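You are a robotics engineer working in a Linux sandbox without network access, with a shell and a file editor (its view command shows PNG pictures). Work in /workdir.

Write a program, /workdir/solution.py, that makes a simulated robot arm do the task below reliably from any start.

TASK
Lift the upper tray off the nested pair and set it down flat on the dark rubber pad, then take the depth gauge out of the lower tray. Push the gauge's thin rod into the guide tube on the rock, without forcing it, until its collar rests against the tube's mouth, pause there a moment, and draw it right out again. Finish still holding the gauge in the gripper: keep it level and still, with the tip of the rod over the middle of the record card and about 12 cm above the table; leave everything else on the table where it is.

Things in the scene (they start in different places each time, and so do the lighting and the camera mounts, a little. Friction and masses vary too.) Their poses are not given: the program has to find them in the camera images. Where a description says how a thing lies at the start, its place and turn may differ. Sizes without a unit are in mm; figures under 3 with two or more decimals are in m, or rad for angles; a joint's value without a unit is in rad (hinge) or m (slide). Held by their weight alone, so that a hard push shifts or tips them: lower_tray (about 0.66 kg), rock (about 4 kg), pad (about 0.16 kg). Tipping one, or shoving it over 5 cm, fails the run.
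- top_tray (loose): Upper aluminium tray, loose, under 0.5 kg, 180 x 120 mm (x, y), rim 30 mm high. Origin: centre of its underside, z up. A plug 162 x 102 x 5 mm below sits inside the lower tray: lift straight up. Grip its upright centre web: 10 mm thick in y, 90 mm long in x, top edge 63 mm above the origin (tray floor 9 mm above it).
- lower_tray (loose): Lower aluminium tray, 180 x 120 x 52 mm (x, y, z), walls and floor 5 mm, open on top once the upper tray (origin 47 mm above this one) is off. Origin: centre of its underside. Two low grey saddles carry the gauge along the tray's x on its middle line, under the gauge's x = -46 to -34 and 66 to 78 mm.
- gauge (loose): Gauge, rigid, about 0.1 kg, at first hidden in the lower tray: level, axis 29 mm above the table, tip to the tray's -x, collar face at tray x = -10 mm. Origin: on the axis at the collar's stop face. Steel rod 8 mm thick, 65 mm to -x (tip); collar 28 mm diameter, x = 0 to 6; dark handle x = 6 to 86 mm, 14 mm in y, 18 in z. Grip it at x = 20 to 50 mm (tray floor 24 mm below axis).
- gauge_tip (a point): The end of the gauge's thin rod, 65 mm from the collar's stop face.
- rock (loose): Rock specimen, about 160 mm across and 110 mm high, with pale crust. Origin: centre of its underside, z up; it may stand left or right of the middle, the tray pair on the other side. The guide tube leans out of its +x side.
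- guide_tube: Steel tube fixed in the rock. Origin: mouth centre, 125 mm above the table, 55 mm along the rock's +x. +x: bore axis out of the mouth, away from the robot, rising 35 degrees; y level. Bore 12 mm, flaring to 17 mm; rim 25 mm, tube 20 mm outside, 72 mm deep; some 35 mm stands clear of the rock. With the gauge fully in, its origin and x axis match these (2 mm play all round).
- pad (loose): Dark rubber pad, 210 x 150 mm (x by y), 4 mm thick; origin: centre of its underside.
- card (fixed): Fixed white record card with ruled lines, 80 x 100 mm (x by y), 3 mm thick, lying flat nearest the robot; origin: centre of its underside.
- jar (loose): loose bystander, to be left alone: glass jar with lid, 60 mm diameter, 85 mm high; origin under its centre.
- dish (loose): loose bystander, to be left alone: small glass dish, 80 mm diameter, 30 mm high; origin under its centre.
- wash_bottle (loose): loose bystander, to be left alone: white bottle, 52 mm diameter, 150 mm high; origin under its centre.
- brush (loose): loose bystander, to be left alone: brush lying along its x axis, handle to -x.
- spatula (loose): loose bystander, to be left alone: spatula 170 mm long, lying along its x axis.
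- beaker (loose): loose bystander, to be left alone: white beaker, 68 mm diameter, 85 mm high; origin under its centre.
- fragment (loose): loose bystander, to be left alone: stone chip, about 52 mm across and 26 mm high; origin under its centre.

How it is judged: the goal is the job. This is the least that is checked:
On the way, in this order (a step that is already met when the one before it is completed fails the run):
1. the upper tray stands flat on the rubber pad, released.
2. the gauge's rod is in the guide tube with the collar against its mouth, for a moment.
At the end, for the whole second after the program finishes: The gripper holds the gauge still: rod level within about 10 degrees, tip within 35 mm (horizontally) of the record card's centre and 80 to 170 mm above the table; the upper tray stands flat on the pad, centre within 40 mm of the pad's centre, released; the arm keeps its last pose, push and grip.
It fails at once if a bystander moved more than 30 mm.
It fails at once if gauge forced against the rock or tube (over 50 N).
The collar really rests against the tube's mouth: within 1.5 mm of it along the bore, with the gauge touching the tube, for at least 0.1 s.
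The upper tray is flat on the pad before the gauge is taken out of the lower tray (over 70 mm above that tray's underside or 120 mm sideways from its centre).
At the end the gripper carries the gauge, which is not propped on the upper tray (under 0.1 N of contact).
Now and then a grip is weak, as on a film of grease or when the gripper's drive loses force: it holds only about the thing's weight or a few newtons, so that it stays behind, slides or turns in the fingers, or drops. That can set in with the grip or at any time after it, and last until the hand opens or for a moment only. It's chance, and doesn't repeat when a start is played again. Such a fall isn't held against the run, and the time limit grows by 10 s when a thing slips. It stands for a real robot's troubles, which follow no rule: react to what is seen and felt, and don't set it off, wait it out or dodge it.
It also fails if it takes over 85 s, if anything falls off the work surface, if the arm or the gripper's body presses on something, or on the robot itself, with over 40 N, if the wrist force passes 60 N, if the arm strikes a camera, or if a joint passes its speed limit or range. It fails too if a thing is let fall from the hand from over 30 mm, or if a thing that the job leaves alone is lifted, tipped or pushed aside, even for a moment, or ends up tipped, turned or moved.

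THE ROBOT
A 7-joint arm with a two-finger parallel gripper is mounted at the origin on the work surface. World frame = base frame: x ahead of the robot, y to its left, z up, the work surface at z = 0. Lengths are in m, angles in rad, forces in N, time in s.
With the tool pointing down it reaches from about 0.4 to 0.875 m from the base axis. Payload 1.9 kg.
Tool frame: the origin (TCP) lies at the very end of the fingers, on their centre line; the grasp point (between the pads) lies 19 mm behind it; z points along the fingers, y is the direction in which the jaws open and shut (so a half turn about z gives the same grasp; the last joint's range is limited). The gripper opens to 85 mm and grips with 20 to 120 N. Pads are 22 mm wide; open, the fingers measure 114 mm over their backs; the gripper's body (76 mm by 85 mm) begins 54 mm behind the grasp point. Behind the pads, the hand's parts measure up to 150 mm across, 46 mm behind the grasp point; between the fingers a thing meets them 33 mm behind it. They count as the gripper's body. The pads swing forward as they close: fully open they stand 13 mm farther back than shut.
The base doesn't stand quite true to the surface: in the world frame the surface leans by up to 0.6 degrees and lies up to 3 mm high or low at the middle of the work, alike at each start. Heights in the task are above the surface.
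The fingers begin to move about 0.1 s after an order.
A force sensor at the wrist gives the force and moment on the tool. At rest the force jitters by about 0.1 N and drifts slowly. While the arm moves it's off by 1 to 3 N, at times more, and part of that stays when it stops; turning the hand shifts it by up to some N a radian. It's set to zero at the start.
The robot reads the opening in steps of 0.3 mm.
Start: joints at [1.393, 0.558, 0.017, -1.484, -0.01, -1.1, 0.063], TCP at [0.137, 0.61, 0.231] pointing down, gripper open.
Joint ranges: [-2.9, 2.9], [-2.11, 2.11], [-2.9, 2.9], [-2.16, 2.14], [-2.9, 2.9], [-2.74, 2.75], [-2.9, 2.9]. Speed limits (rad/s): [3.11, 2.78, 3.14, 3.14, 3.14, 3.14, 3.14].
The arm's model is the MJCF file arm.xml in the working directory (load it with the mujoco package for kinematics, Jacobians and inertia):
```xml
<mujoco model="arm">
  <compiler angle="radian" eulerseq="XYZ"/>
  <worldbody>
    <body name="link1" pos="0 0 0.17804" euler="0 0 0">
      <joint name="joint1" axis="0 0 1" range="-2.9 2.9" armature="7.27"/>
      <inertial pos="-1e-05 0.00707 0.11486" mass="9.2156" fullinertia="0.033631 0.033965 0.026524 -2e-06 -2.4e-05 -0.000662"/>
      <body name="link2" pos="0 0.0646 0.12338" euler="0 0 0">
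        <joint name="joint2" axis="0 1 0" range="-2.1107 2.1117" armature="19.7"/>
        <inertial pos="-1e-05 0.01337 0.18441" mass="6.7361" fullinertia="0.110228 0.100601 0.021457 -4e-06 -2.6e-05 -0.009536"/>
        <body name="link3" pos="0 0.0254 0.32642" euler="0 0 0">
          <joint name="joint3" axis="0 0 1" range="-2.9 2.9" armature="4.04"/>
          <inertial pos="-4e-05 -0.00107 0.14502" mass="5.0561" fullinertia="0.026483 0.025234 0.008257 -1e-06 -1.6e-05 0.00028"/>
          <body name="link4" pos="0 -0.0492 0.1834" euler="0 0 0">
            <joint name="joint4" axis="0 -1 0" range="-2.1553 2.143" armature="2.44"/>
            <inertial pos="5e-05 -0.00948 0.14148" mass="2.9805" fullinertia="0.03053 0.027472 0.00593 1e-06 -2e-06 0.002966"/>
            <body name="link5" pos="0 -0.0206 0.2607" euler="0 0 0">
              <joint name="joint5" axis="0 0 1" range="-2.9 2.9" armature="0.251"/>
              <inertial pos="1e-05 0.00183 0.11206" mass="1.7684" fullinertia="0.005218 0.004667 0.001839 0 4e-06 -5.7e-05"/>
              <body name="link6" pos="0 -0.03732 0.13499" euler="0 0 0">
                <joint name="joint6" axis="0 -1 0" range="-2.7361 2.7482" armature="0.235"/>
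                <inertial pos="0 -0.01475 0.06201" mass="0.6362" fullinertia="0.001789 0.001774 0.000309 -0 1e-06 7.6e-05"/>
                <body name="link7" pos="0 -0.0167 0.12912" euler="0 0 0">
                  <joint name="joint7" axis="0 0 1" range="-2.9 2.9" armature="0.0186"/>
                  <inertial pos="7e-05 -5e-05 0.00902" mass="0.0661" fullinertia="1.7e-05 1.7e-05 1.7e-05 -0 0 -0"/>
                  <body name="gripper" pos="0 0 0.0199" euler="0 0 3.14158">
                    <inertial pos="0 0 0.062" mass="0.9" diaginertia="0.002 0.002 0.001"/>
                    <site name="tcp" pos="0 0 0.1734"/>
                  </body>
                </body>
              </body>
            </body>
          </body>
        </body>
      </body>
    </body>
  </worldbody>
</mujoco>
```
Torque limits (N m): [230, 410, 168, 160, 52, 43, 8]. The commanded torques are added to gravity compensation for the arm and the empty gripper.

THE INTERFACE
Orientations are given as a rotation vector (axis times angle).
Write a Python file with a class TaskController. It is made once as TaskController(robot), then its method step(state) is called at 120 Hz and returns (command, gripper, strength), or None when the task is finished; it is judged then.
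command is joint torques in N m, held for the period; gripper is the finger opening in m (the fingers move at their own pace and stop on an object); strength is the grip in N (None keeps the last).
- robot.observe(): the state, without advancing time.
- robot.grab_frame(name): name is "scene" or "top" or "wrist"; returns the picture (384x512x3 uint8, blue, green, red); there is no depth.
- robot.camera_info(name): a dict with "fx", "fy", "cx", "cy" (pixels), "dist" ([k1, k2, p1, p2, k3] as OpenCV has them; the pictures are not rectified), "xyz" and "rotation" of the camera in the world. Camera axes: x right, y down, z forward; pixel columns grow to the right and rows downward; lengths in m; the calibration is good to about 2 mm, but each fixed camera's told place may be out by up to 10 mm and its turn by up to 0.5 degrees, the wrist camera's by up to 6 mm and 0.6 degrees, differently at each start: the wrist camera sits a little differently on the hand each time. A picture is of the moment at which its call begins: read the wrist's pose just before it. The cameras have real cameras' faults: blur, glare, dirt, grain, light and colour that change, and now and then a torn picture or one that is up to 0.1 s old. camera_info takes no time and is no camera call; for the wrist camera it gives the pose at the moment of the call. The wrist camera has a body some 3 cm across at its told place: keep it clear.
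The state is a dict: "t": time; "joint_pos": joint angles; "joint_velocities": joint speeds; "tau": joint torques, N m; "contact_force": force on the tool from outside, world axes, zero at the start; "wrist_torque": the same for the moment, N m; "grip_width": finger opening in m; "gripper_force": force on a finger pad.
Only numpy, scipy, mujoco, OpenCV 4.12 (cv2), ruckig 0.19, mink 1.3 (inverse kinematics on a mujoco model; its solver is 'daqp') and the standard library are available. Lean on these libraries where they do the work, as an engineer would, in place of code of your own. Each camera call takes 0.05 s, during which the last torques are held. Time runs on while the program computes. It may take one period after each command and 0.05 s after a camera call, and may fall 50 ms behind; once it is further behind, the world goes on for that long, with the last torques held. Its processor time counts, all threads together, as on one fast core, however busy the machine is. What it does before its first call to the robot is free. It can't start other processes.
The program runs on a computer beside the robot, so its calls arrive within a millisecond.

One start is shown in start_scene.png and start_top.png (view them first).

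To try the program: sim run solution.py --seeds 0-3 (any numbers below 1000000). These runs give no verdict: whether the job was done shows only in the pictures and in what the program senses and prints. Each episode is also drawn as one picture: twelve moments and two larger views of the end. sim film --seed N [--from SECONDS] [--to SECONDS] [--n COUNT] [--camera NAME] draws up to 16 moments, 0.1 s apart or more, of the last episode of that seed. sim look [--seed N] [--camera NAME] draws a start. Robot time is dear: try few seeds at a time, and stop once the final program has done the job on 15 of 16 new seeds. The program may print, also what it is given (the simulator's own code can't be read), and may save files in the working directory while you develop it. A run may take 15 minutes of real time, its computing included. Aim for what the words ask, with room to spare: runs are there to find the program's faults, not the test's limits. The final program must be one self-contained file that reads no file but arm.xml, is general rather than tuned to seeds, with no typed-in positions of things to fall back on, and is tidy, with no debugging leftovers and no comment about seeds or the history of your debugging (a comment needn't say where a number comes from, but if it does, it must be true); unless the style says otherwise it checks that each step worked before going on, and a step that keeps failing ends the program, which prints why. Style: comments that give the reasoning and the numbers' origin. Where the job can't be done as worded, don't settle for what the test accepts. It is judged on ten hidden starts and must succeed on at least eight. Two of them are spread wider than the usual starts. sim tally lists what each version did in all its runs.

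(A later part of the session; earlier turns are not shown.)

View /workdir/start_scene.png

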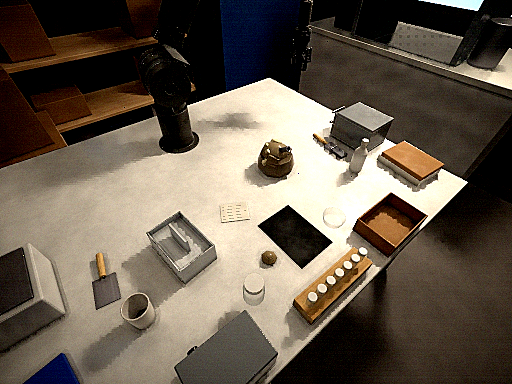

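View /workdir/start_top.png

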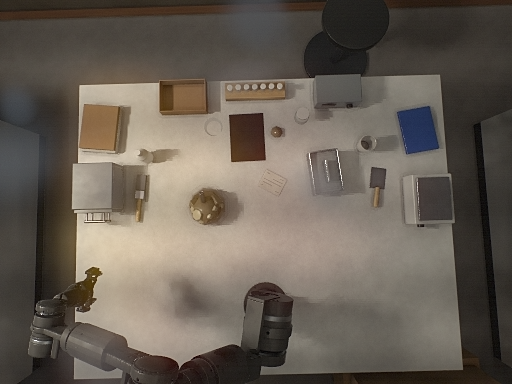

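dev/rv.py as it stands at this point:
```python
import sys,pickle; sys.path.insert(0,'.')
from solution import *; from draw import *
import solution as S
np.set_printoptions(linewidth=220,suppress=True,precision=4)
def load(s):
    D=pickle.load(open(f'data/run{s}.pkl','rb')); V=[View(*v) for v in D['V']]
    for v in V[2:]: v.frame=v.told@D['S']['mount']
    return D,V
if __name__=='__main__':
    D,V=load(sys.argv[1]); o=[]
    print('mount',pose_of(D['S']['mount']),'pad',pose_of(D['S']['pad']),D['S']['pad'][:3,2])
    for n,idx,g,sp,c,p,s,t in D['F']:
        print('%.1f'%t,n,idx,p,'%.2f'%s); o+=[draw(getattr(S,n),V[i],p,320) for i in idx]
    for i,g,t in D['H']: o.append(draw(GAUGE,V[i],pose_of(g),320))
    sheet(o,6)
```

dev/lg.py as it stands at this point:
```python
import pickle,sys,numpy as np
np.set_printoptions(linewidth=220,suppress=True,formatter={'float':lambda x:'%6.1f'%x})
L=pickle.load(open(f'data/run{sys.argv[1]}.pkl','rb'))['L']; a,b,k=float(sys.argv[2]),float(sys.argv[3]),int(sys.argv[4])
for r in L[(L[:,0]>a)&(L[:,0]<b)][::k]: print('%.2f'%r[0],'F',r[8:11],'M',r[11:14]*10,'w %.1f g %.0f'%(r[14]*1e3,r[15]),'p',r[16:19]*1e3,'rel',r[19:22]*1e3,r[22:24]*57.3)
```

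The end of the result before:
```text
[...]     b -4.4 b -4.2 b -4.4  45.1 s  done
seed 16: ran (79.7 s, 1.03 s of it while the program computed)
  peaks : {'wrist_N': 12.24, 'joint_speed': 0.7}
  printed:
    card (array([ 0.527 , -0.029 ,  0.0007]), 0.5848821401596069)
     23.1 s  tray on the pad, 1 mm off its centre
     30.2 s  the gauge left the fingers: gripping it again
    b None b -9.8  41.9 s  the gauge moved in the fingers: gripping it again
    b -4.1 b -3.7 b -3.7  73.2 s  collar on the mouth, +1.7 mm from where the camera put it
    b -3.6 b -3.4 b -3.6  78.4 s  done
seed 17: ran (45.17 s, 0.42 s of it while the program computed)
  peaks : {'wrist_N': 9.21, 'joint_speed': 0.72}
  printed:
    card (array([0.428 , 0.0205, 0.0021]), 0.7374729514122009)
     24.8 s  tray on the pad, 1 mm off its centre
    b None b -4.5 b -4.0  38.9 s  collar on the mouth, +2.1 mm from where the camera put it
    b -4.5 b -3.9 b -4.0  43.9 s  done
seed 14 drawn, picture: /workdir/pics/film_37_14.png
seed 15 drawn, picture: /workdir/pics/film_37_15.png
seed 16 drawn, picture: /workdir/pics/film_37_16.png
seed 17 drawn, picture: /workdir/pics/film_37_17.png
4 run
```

```bash
cd /workdir; cat > dev/t6.py <<'E'
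from rv import *
o=[]
for s in (14,15,17,16):
    D,V=load(s); print(s,pose_of(D['S']['mount']))
    for n,idx,g,sp,c,p,sc,t in D['F']:
        if 'GAUGE' in n: print('%.1f'%t,n,idx,p,sc)
    idx=D['F'][-1][1]; p=pose_of(D['S']['picked_from']); print(' picked',p,'grasp',pose_of(D['S']['grasp']))
    o+=[draw(GAUGE,V[i],p,480) for i in idx]+[draw(GAUGE,V[i],pose_of(g),480) for i,g,t in (D['H'][1:3] if s==16 else D['H'][0:3:2])]
sheet(o,4)
E
python dev/t6.py; python dev/lg.py 14 29.5 31 8;  python dev/lg.py 14 34.6 38.5 20; python dev/lg.py 16 28.5 74 90
```

View /workdir/m.png

```text
14 [-0.0014 -0.0037 -0.      0.0011  0.0033 -0.0037]
27.1 CRADLED_GAUGE [12, 13] [ 0.5116 -0.1527  0.0283  0.7816  0.0003  0.0078] 0.4353445
 picked [ 0.5115 -0.1528  0.0283  0.7816  0.0003  0.0078] grasp [ 0.0306  0.     -0.0155  0.      0.279   0.    ]
15 [0.0051 0.0009 0.002  0.0023 0.0038 0.0082]
27.8 CRADLED_GAUGE [12, 13] [ 0.6001  0.2739  0.0278 -0.5886  0.0056 -0.0059] 0.54787517
 picked [ 0.6003  0.2738  0.0278 -0.5886  0.0056 -0.0059] grasp [ 0.0307  0.     -0.0155  0.      0.279   0.    ]
17 [ 0.0015  0.0024  0.0049 -0.0025 -0.0033  0.0002]
27.4 CRADLED_GAUGE [12, 13] [0.4759 0.2761 0.0275 0.256  0.0105 0.003 ] 0.5826198
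 picked [0.4755 0.276  0.0275 0.256  0.0105 0.003 ] grasp [ 0.0307  0.     -0.0156  0.      0.279   0.    ]
16 [ 0.0013 -0.004   0.0012  0.0002 -0.002   0.0017]
25.9 CRADLED_GAUGE [12, 13] [ 0.4885 -0.2466  0.0288  0.3579  0.0029  0.0058] 0.46116152
34.7 CRADLED_GAUGE [15, 16] [ 0.4892 -0.2474  0.028   0.356   0.003   0.0058] 0.51006377
34.7 GAUGE [15, 16] [ 0.4873 -0.2472  0.0168  0.4397  0.0655  0.0058] 0.37166253
34.7 GAUGE_ON_SIDE [15, 16] [ 0.5032 -0.2595  0.018   0.6561  0.0905  0.0058] 0.2937888
34.7 GAUGE [15, 16] [ 0.49   -0.2477  0.0291  0.3488 -0.0367  0.0058] 0.53496504
60.5 GAUGE [19, 20] [0.3297 0.0317 0.0156 0.0758 0.0669 0.0049] 0.63387823
60.5 GAUGE_ON_SIDE [19, 20] [0.3295 0.0309 0.0146 0.0614 0.0919 0.0049] 0.67449045
60.5 GAUGE [19, 20] [0.3296 0.0326 0.0178 0.0598 0.1192 0.0049] 0.6374227
 picked [0.3295 0.0309 0.0146 0.0614 0.0919 0.0049] grasp [ 0.0333  0.     -0.006   0.      0.2791  0.    ]
29.51 F [  -0.0    0.0    0.2] M [   0.1    0.0   -0.1] w 34.1 g 0 p [ 538.5 -126.2   38.6] rel [-208.3 -425.2   64.2] [  32.1  -27.2]
29.57 F [   0.2   -0.2    0.1] M [   0.0   -0.0   -0.1] w 34.1 g 0 p [ 537.9 -126.8   35.7] rel [-210.5 -425.6   62.2] [  32.1  -27.2]
29.64 F [  -0.2   -0.1    0.5] M [   0.1   -0.0   -0.0] w 34.1 g 0 p [ 537.3 -127.3   32.8] rel [-212.6 -426.1   60.2] [  32.1  -27.2]
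29.71 F [   0.1    0.9    0.1] M [   0.0    0.0   -0.2] w 34.1 g 0 p [ 536.7 -127.9   29.9] rel [-214.8 -426.6   58.2] [  32.2  -27.2]
29.77 F [   0.2    0.4   -0.1] M [   0.1   -0.1   -0.0] w 34.1 g 0 p [ 536.1 -128.5   27.1] rel [-217.0 -427.2   56.3] [  32.3  -27.2]
29.84 F [   0.3    0.4   -0.3] M [   0.0   -0.0   -0.0] w 34.1 g 0 p [ 535.5 -129.0   24.2] rel [-219.3 -427.5   54.3] [  32.0  -27.3]
29.91 F [  -0.1   -0.3    0.0] M [   0.1   -0.1    0.0] w 34.1 g 0 p [ 534.9 -129.6   21.3] rel [-221.5 -427.9   52.4] [  32.1  -27.2]
29.98 F [  -0.4    0.0    0.1] M [   0.1   -0.0   -0.1] w 34.1 g 0 p [ 534.3 -130.1   18.4] rel [-223.7 -428.4   50.4] [  32.1  -27.2]
30.04 F [  -0.1    0.1   -0.7] M [   0.1    0.0   -0.1] w 34.1 g 0 p [ 533.7 -130.7   15.6] rel [-225.8 -428.9   48.5] [  32.2  -27.2]
30.11 F [  -0.3    0.5   -0.6] M [   0.1   -0.1   -0.1] w 34.1 g 0 p [ 533.4 -131.0   13.9] rel [-227.1 -429.2   47.3] [  32.3  -27.2]
30.18 F [   0.0    0.0   -0.2] M [   0.0   -0.0   -0.1] w 34.1 g 0 p [ 533.1 -131.2   13.1] rel [-227.8 -429.3   46.8] [  32.2  -27.2]
30.24 F [  -0.3    0.1   -0.2] M [   0.1   -0.0    0.0] w 34.1 g 0 p [ 533.1 -131.3   12.7] rel [-228.1 -429.3   46.5] [  32.1  -27.3]
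30.31 F [  -0.2    0.0   -0.3] M [   0.0   -0.1   -0.1] w 34.1 g 0 p [ 533.1 -131.3   12.5] rel [-228.2 -429.3   46.4] [  32.1  -27.2]
30.38 F [  -0.2    0.1   -0.1] M [   0.0   -0.0   -0.0] w 34.1 g 0 p [ 533.1 -131.3   12.5] rel [-228.2 -429.3   46.4] [  32.1  -27.2]
30.44 F [  -0.2    0.1   -0.1] M [   0.1   -0.1   -0.1] w 25.6 g 0 p [ 533.1 -131.3   12.5] rel [-228.2 -429.3   46.4] [  32.1  -27.2]
30.51 F [  -0.2    0.1   -0.1] M [   0.0   -0.1   -0.1] w 15.6 g 0 p [ 533.1 -131.3   12.5] rel [-228.2 -429.3   46.4] [  32.1  -27.2]
30.57 F [   0.4    1.2    9.5] M [  -0.9    2.6   -0.3] w 12.9 g 70 p [ 533.2 -131.3   12.7] rel [-228.1 -429.4   46.5] [  32.1  -27.2]
30.64 F [   0.2    0.0    0.3] M [   0.1   -0.0   -0.1] w 12.9 g 69 p [ 533.2 -131.3   12.8] rel [-227.9 -429.4   46.6] [  32.1  -27.2]
30.71 F [   0.1    0.0   -0.7] M [   0.3   -0.4   -0.0] w 12.9 g 68 p [ 533.2 -131.3   12.8] rel [-228.0 -429.4   46.5] [  32.1  -27.2]
30.77 F [   0.2    0.1   -0.9] M [   0.4   -0.4   -0.2] w 12.9 g 68 p [ 533.2 -131.3   12.8] rel [-228.4 -429.4   46.2] [  32.1  -27.2]
30.84 F [  -0.3   -0.0   -1.3] M [   0.4   -0.2   -0.1] w 12.9 g 68 p [ 533.4 -131.3   13.2] rel [-228.0 -429.5   46.4] [  32.1  -27.2]
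30.91 F [  -0.1    0.2   -1.6] M [   0.6   -0.6   -0.1] w 12.9 g 68 p [ 533.5 -131.3   16.0] rel [-226.3 -429.4   48.6] [  32.0  -27.2]
30.98 F [  -0.0    0.6   -1.1] M [   0.5   -0.5   -0.0] w 12.9 g 68 p [ 533.0 -131.7   21.4] rel [-223.7 -429.7   53.4] [  32.0  -27.3]
34.61 F [   0.2   -0.3   -0.1] M [  -0.0   -0.0   -0.0] w 12.9 g 68 p [ 734.2  325.3  169.0] rel [  72.7   -0.3   -0.2] [   0.3   -0.0]
34.77 F [   0.5   -0.3   -0.1] M [   0.0    0.0   -0.0] w 12.9 g 68 p [ 732.1  325.2  167.7] rel [  70.2    0.2   -0.1] [  -0.1   -0.1]
34.94 F [   0.3    0.1   -0.1] M [  -0.1   -0.0   -0.1] w 12.9 g 68 p [ 730.6  324.5  166.6] rel [  68.2   -0.4   -0.1] [   0.1   -0.0]
35.11 F [   0.1    0.2   -0.3] M [  -0.0   -0.1   -0.1] w 12.9 g 68 p [ 728.6  324.4  165.1] rel [  65.7    0.0   -0.1] [  -0.1   -0.0]
35.27 F [   0.6    0.2   -0.6] M [  -0.1   -0.2   -0.1] w 12.9 g 68 p [ 726.9  323.7  164.0] rel [  63.6   -0.4   -0.1] [   0.1   -0.0]
35.44 F [   0.4   -0.1   -0.1] M [  -0.1   -0.0   -0.0] w 12.9 g 68 p [ 724.8  323.7  162.6] rel [  61.1    0.0   -0.0] [  -0.1   -0.0]
35.61 F [   0.1    0.1    0.1] M [   0.0   -0.0   -0.1] w 12.9 g 68 p [ 723.0  323.2  161.3] rel [  58.9   -0.2   -0.1] [   0.0   -0.0]
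35.77 F [   0.3    0.1    0.2] M [  -0.0   -0.0   -0.1] w 12.9 g 68 p [ 721.1  323.0  159.9] rel [  56.5   -0.1   -0.0] [   0.1   -0.0]
35.94 F [  -0.1   -0.0   -0.3] M [   0.0   -0.3   -0.1] w 12.9 g 68 p [ 718.3  322.5  157.9] rel [  53.0   -0.1   -0.1] [   0.1   -0.0]
36.11 F [   0.2    0.0   -0.4] M [  -0.1   -0.0   -0.0] w 12.9 g 68 p [ 712.2  322.0  153.7] rel [  45.6    0.7   -0.1] [  -0.2   -0.0]
36.27 F [   0.1    0.2   -0.2] M [  -0.0   -0.1   -0.1] w 12.9 g 68 p [ 707.2  320.5  150.2] rel [  39.3   -0.0   -0.0] [   0.1   -0.0]
36.44 F [  -0.1    0.7    0.6] M [  -0.1   -0.0   -0.1] w 12.9 g 68 p [ 701.6  319.7  146.2] rel [  32.5    0.3   -0.0] [  -0.0   -0.0]
36.61 F [   0.1    0.3    0.4] M [  -0.2   -0.1   -0.1] w 12.9 g 68 p [ 696.3  318.7  142.5] rel [  25.9    0.3   -0.0] [   0.0   -0.0]
36.77 F [   0.4   -0.1   -0.6] M [  -0.1   -0.1   -0.1] w 12.9 g 68 p [ 690.9  317.8  138.7] rel [  19.2    0.3   -0.0] [   0.0   -0.0]
36.94 F [  -0.2   -0.2    0.2] M [   0.0   -0.0   -0.1] w 12.9 g 68 p [ 685.5  316.8  134.9] rel [  12.5    0.3   -0.0] [   0.0   -0.0]
37.11 F [   0.3   -0.2   -0.9] M [  -0.1    0.3   -0.1] w 12.9 g 68 p [ 680.2  315.7  131.1] rel [   6.0    0.2   -0.0] [   0.0   -0.0]
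37.27 F [   0.4    0.0   -0.3] M [   0.3   -0.4   -0.1] w 12.9 g 68 p [ 678.9  315.0  130.1] rel [   4.3   -0.2   -0.1] [  -0.0   -0.0]
37.44 F [   5.7    0.7    3.4] M [   2.0  -10.9   -0.8] w 12.9 g 69 p [ 678.2  315.1  129.6] rel [   3.3   -0.0   -0.2] [  -0.0    0.1]
37.61 F [   6.7    0.7    4.0] M [   2.2  -12.8   -0.9] w 12.9 g 69 p [ 678.2  315.1  129.6] rel [   3.3   -0.0   -0.2] [  -0.0    0.1]
37.77 F [   6.6    0.8    4.0] M [   2.2  -12.9   -0.9] w 12.9 g 69 p [ 678.2  315.1  129.6] rel [   3.3   -0.0   -0.2] [  -0.0    0.1]
37.94 F [   4.0   -0.3    2.2] M [   0.1   -7.3   -0.7] w 12.9 g 69 p [ 678.2  315.1  129.6] rel [   3.4    0.0   -0.2] [  -0.0    0.1]
38.11 F [   8.6    1.5    5.2] M [   3.8  -16.6   -1.0] w 12.9 g 69 p [ 678.1  315.0  129.5] rel [   3.3   -0.1   -0.2] [  -0.0    0.1]
38.27 F [   4.7    0.0    2.6] M [   0.5   -8.8   -0.8] w 12.9 g 69 p [ 678.2  315.1  129.6] rel [   3.4    0.0   -0.2] [  -0.0    0.1]
38.44 F [   9.0    1.6    5.4] M [   4.1  -17.4   -1.1] w 12.9 g 69 p [ 678.1  315.0  129.6] rel [   3.3   -0.0   -0.2] [  -0.0    0.1]
28.51 F [  -0.6    0.1    0.3] M [  -0.1    0.1   -0.1] w 34.1 g 0 p [ 520.9 -234.6   29.0] rel [-237.4 -497.6   74.6] [   3.7  -32.9]
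29.26 F [  -0.1    0.1    0.0] M [  -0.1   -0.0   -0.1] w 18.2 g 0 p [ 516.6 -235.7   12.9] rel [-250.2 -497.5   64.0] [   3.6  -32.9]
30.01 F [   0.1    0.9    3.2] M [   0.8    1.7   -0.4] w 3.4 g 8 p [ 516.4 -236.8   41.2] rel [-234.7 -497.9   87.4] [   3.3  -33.0]
30.91 F [  -1.9   -0.5    0.5] M [   0.0    0.0   -0.1] w 34.1 g 0 p [ 527.0 -232.5   77.3] rel [-204.7 -496.9  110.3] [   3.7  -32.8]
31.66 F [  -0.1   -0.0   -0.0] M [   0.0   -0.0   -0.0] w 85.0 g 0 p [ 532.5 -230.3  169.6] rel [-147.1 -495.6  182.7] [   3.6  -32.9]
32.41 F [  -0.5    0.0   -1.3] M [   1.2    3.6   -0.1] w 85.0 g 0 p [ 471.1 -198.5  169.3] rel [-198.1 -445.4  202.6] [   7.8  -14.6]
33.31 F [   0.1   -0.1   -0.3] M [   1.2    3.3   -0.0] w 85.0 g 0 p [ 459.8 -191.8  169.9] rel [-206.6 -435.3  206.2] [   8.5  -10.9]
34.06 F [  -0.7   -1.2   -1.8] M [  -1.0    2.6    0.0] w 85.0 g 0 p [ 482.9 -255.8  169.9] rel [-203.0 -506.0  205.0] [   2.5  -10.4]
35.21 F [  -0.9    0.0   -0.8] M [  -3.4    2.2    0.2] w 83.7 g 0 p [ 501.5 -300.0  169.9] rel [-198.5 -555.8  202.5] [  -1.9  -11.6]
35.96 F [   0.7    0.5    2.8] M [   0.0    0.3   -0.2] w 34.1 g 0 p [ 532.3 -231.1  145.5] rel [-160.9 -496.4  163.3] [   3.6  -32.9]
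36.71 F [  -0.3   -0.1    0.4] M [   0.0    0.0    0.1] w 34.1 g 0 p [ 531.8 -231.5   62.0] rel [-209.2 -497.4   95.2] [   3.5  -32.9]
37.46 F [   0.9    0.3   -0.8] M [  -0.1   -0.0    0.1] w 34.1 g 0 p [ 522.7 -235.3   29.3] rel [-235.9 -498.7   74.0] [   3.6  -32.9]
38.21 F [   0.0   -0.5   -0.4] M [  -0.2   -0.2    0.1] w 21.9 g 0 p [ 518.2 -236.5   12.2] rel [-249.5 -498.6   62.7] [   3.6  -32.9]
38.96 F [  -0.2   -0.2   -1.1] M [   0.2   -0.5   -0.0] w 18.5 g 68 p [ 518.0 -237.5   40.4] rel [-234.0 -499.0   85.9] [   3.1  -33.0]
39.86 F [  -0.2   -0.1   -0.5] M [   0.2   -0.2   -0.0] w 18.5 g 68 p [ 518.0 -236.6  185.7] rel [-150.7 -497.2  204.9] [   3.5  -32.9]
40.61 F [   2.9    1.6   -3.2] M [  -0.8    1.5    0.0] w 18.5 g 68 p [ 585.5   15.0  200.1] rel [ -38.2 -275.2  130.9] [   1.9  -19.0]
41.36 F [   0.0    0.1   -1.6] M [  -1.1    4.3    0.2] w 18.5 g 68 p [ 668.1  326.7  212.5] rel [  99.6    0.3   32.9] [   0.0   -0.0]
42.26 F [   0.0    0.8   -2.0] M [  -1.2    4.3    0.2] w 18.5 g 68 p [ 668.3  327.0  177.7] rel [  80.0    0.2    4.1] [  -0.1    0.1]
43.01 F [   0.2   -0.1   -1.6] M [  -1.1    4.2    0.2] w 18.5 g 68 p [ 668.2  326.7  229.8] rel [ 109.6    0.3   47.0] [   0.1   -0.0]
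43.76 F [   1.5    1.3   -0.6] M [  -0.3    1.9    0.2] w 18.5 g 68 p [ 531.3  198.6  230.0] rel [ -21.8  -79.5  152.1] [  -4.7  -16.6]
44.51 F [  -0.5    0.1   -1.2] M [  -0.5   -0.9    0.1] w 18.5 g 68 p [ 357.8   36.5  229.9] rel [-185.3 -181.4  281.8] [ -11.1  -35.0]
45.26 F [   0.1    0.3   -1.2] M [  -0.2   -1.2   -0.0] w 18.5 g 68 p [ 357.8   35.4  105.0] rel [-257.1 -183.5  179.6] [ -11.0  -35.1]
46.01 F [  -0.0   -0.3   -0.5] M [  -0.2    0.1   -0.0] w 18.5 g 68 p [ 357.7   35.9   82.9] rel [-269.7 -183.1  161.5] [ -11.2  -35.0]
46.76 F [  -0.5    0.6    0.2] M [  -0.0    0.1   -0.1] w 18.5 g 68 p [ 357.9   35.7   52.9] rel [-286.7 -183.6  136.8] [ -11.1  -35.0]
47.51 F [  -0.1   -0.4    0.1] M [  -0.2    0.2    0.0] w 18.5 g 68 p [ 357.9   36.0   25.4] rel [-302.4 -183.5  114.2] [ -11.2  -35.0]
48.26 F [   0.1    0.3    0.2] M [  -0.1    0.0   -0.0] w 18.5 g 68 p [ 357.9   36.0   11.9] rel [-310.1 -183.7  103.1] [ -11.1  -35.0]
49.01 F [  -0.0    0.1   -0.4] M [  -0.2    0.8   -0.1] w 34.1 g 0 p [ 359.6   36.3    9.5] rel [-310.1 -183.9  100.2] [ -11.1  -35.0]
49.76 F [  -0.2    1.2    1.3] M [  -0.2    1.1   -0.0] w 77.1 g 0 p [ 378.2   37.6  147.4] rel [-216.3 -186.8  202.9] [ -11.1  -35.0]
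50.51 F [  -0.9   -0.4    1.5] M [  -1.4    2.2    0.1] w 85.0 g 0 p [ 354.0    9.5  169.8] rel [-235.8 -207.0  235.3] [ -13.3  -24.0]
51.26 F [  -0.5    0.3    0.7] M [  -2.4    3.7    0.2] w 85.0 g 0 p [ 326.7  -22.7  170.0] rel [-271.4 -230.8  249.4] [ -15.3  -10.0]
52.27 F [   0.1    0.4    0.4] M [  -2.3    3.6    0.2] w 85.0 g 0 p [ 325.1  -23.3  169.9] rel [-272.9 -231.0  250.3] [ -15.1   -9.9]
53.02 F [  -0.3    0.1    0.5] M [  -2.5    3.6    0.1] w 85.0 g 0 p [ 316.7  -26.9  170.1] rel [-280.2 -232.2  255.7] [ -15.5  -10.3]
53.77 F [   0.2   -0.0    0.6] M [  -2.7    3.7    0.2] w 85.0 g 0 p [ 311.4  -26.7  170.7] rel [-284.0 -230.3  259.0] [ -15.9  -10.1]
54.52 F [   0.2   -0.4    1.6] M [  -2.1    3.8    0.2] w 85.0 g 0 p [ 329.0  -10.5  169.9] rel [-266.7 -219.3  246.0] [ -14.1   -9.7]
55.27 F [   0.1   -0.0   -0.4] M [  -1.0    3.8    0.2] w 85.0 g 0 p [ 343.9   13.1  169.8] rel [-249.3 -200.3  233.8] [ -12.0   -9.6]
56.02 F [  -0.3   -0.4    0.3] M [  -0.8    3.9   -0.0] w 85.0 g 0 p [ 353.0   26.9  169.9] rel [-238.8 -189.2  226.4] [ -10.9   -9.5]
56.77 F [   0.6   -0.1    0.6] M [   0.7    3.8    0.1] w 85.0 g 0 p [ 342.9   62.3  170.1] rel [-238.1 -151.0  225.9] [  -7.6  -10.2]
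57.52 F [   0.2   -0.3    1.5] M [   0.9    4.0   -0.0] w 85.0 g 0 p [ 332.5   73.4  170.0] rel [-243.7 -136.9  229.4] [  -6.8  -10.3]
58.27 F [  -0.2   -0.2    1.3] M [   1.9    4.0    0.0] w 85.0 g 0 p [ 307.0   93.7  170.0] rel [-259.1 -109.4  239.4] [  -4.5  -11.0]
59.02 F [  -0.4    0.2    0.5] M [   2.3    4.0   -0.1] w 85.0 g 0 p [ 296.7   92.2  170.9] rel [-266.7 -106.8  245.9] [  -5.2  -11.7]
59.77 F [   0.1    0.1    0.1] M [   2.1    4.0   -0.2] w 85.0 g 0 p [ 311.2   90.9  170.2] rel [-256.1 -112.9  237.8] [  -4.9  -11.4]
60.52 F [  -0.1   -0.2    0.8] M [   1.9    4.1   -0.1] w 85.0 g 0 p [ 315.2   93.0  170.0] rel [-252.8 -112.4  235.1] [  -4.6  -11.1]
61.62 F [  -0.5    0.2    0.6] M [   1.6    3.4   -0.2] w 34.1 g 0 p [ 330.0   79.5  165.6] rel [-249.6 -132.5  221.6] [  -6.8  -17.0]
62.38 F [   0.1   -0.2   -0.2] M [   0.0    0.9   -0.1] w 34.1 g 0 p [ 374.3   40.5  152.6] rel [-224.1 -181.4  202.3] [ -12.3  -33.3]
63.12 F [  -0.9    2.5    0.6] M [  -0.2    0.4   -0.1] w 34.1 g 0 p [ 381.9   34.1   72.1] rel [-264.0 -190.2  134.6] [ -13.2  -36.0]
63.88 F [  -0.1    0.2    0.5] M [  -0.2   -0.1    0.1] w 34.1 g 0 p [ 376.6   33.2   42.7] rel [-285.2 -189.9  113.6] [ -13.1  -36.0]
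64.62 F [  -0.2    0.1    0.5] M [   0.1    0.1   -0.1] w 34.1 g 0 p [ 364.3   33.3   11.3] rel [-312.8 -186.4   94.5] [ -13.3  -36.0]
65.38 F [  -0.1    0.1   -0.5] M [   0.0   -0.2   -0.1] w 16.1 g 69 p [ 362.1   32.9    5.5] rel [-318.0 -186.2   91.1] [ -13.2  -36.0]
66.28 F [  -0.1    0.2   -2.6] M [   0.1   -1.2   -0.0] w 16.1 g 69 p [ 361.4   33.5   34.7] rel [-302.1 -185.2  115.1] [ -13.1  -36.0]
67.03 F [  -0.7   -0.5   -1.9] M [  -0.4   -0.4    0.2] w 16.1 g 69 p [ 362.6   33.8  190.0] rel [-212.3 -183.9  241.6] [ -13.2  -35.9]
67.78 F [  -1.5   -0.1   -1.1] M [   0.5    3.4    0.3] w 16.1 g 69 p [ 624.3  286.5  217.5] rel [  56.6  -24.5   61.4] [  -1.6   -5.4]
68.53 F [   0.3    0.0   -1.8] M [  -0.8    4.9    0.2] w 16.1 g 69 p [ 665.4  325.8  182.4] rel [  77.2   -0.0    0.2] [  -0.1   -0.0]
69.42 F [  -0.1   -0.3   -0.1] M [  -0.0   -0.0   -0.0] w 16.1 g 69 p [ 659.4  323.5  177.6] rel [  69.2   -0.8   -0.0] [   0.3   -0.0]
70.17 F [  -0.0   -0.1    0.0] M [  -0.1    0.0   -0.1] w 16.1 g 69 p [ 651.1  321.3  171.6] rel [  58.8   -0.4   -0.0] [   0.1   -0.0]
70.92 F [  -0.2    0.0   -0.1] M [   0.1    0.0   -0.0] w 16.1 g 69 p [ 633.0  316.4  158.6] rel [  36.0    0.2    0.0] [  -0.1   -0.0]
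71.67 F [  -0.4   -0.2   -0.3] M [   0.1    0.1   -0.1] w 16.1 g 69 p [ 609.5  309.6  141.4] rel [   6.1    0.3   -0.0] [   0.0   -0.0]
72.42 F [   5.6    2.7    4.7] M [   6.4  -12.0   -0.6] w 16.1 g 69 p [ 606.2  308.3  138.8] rel [   1.7   -0.0   -0.3] [  -0.0    0.1]
73.33 F [   4.9    2.0    3.1] M [   4.9  -10.3   -0.7] w 16.1 g 69 p [ 606.2  308.3  138.9] rel [   1.7    0.0   -0.2] [  -0.0    0.1]
```

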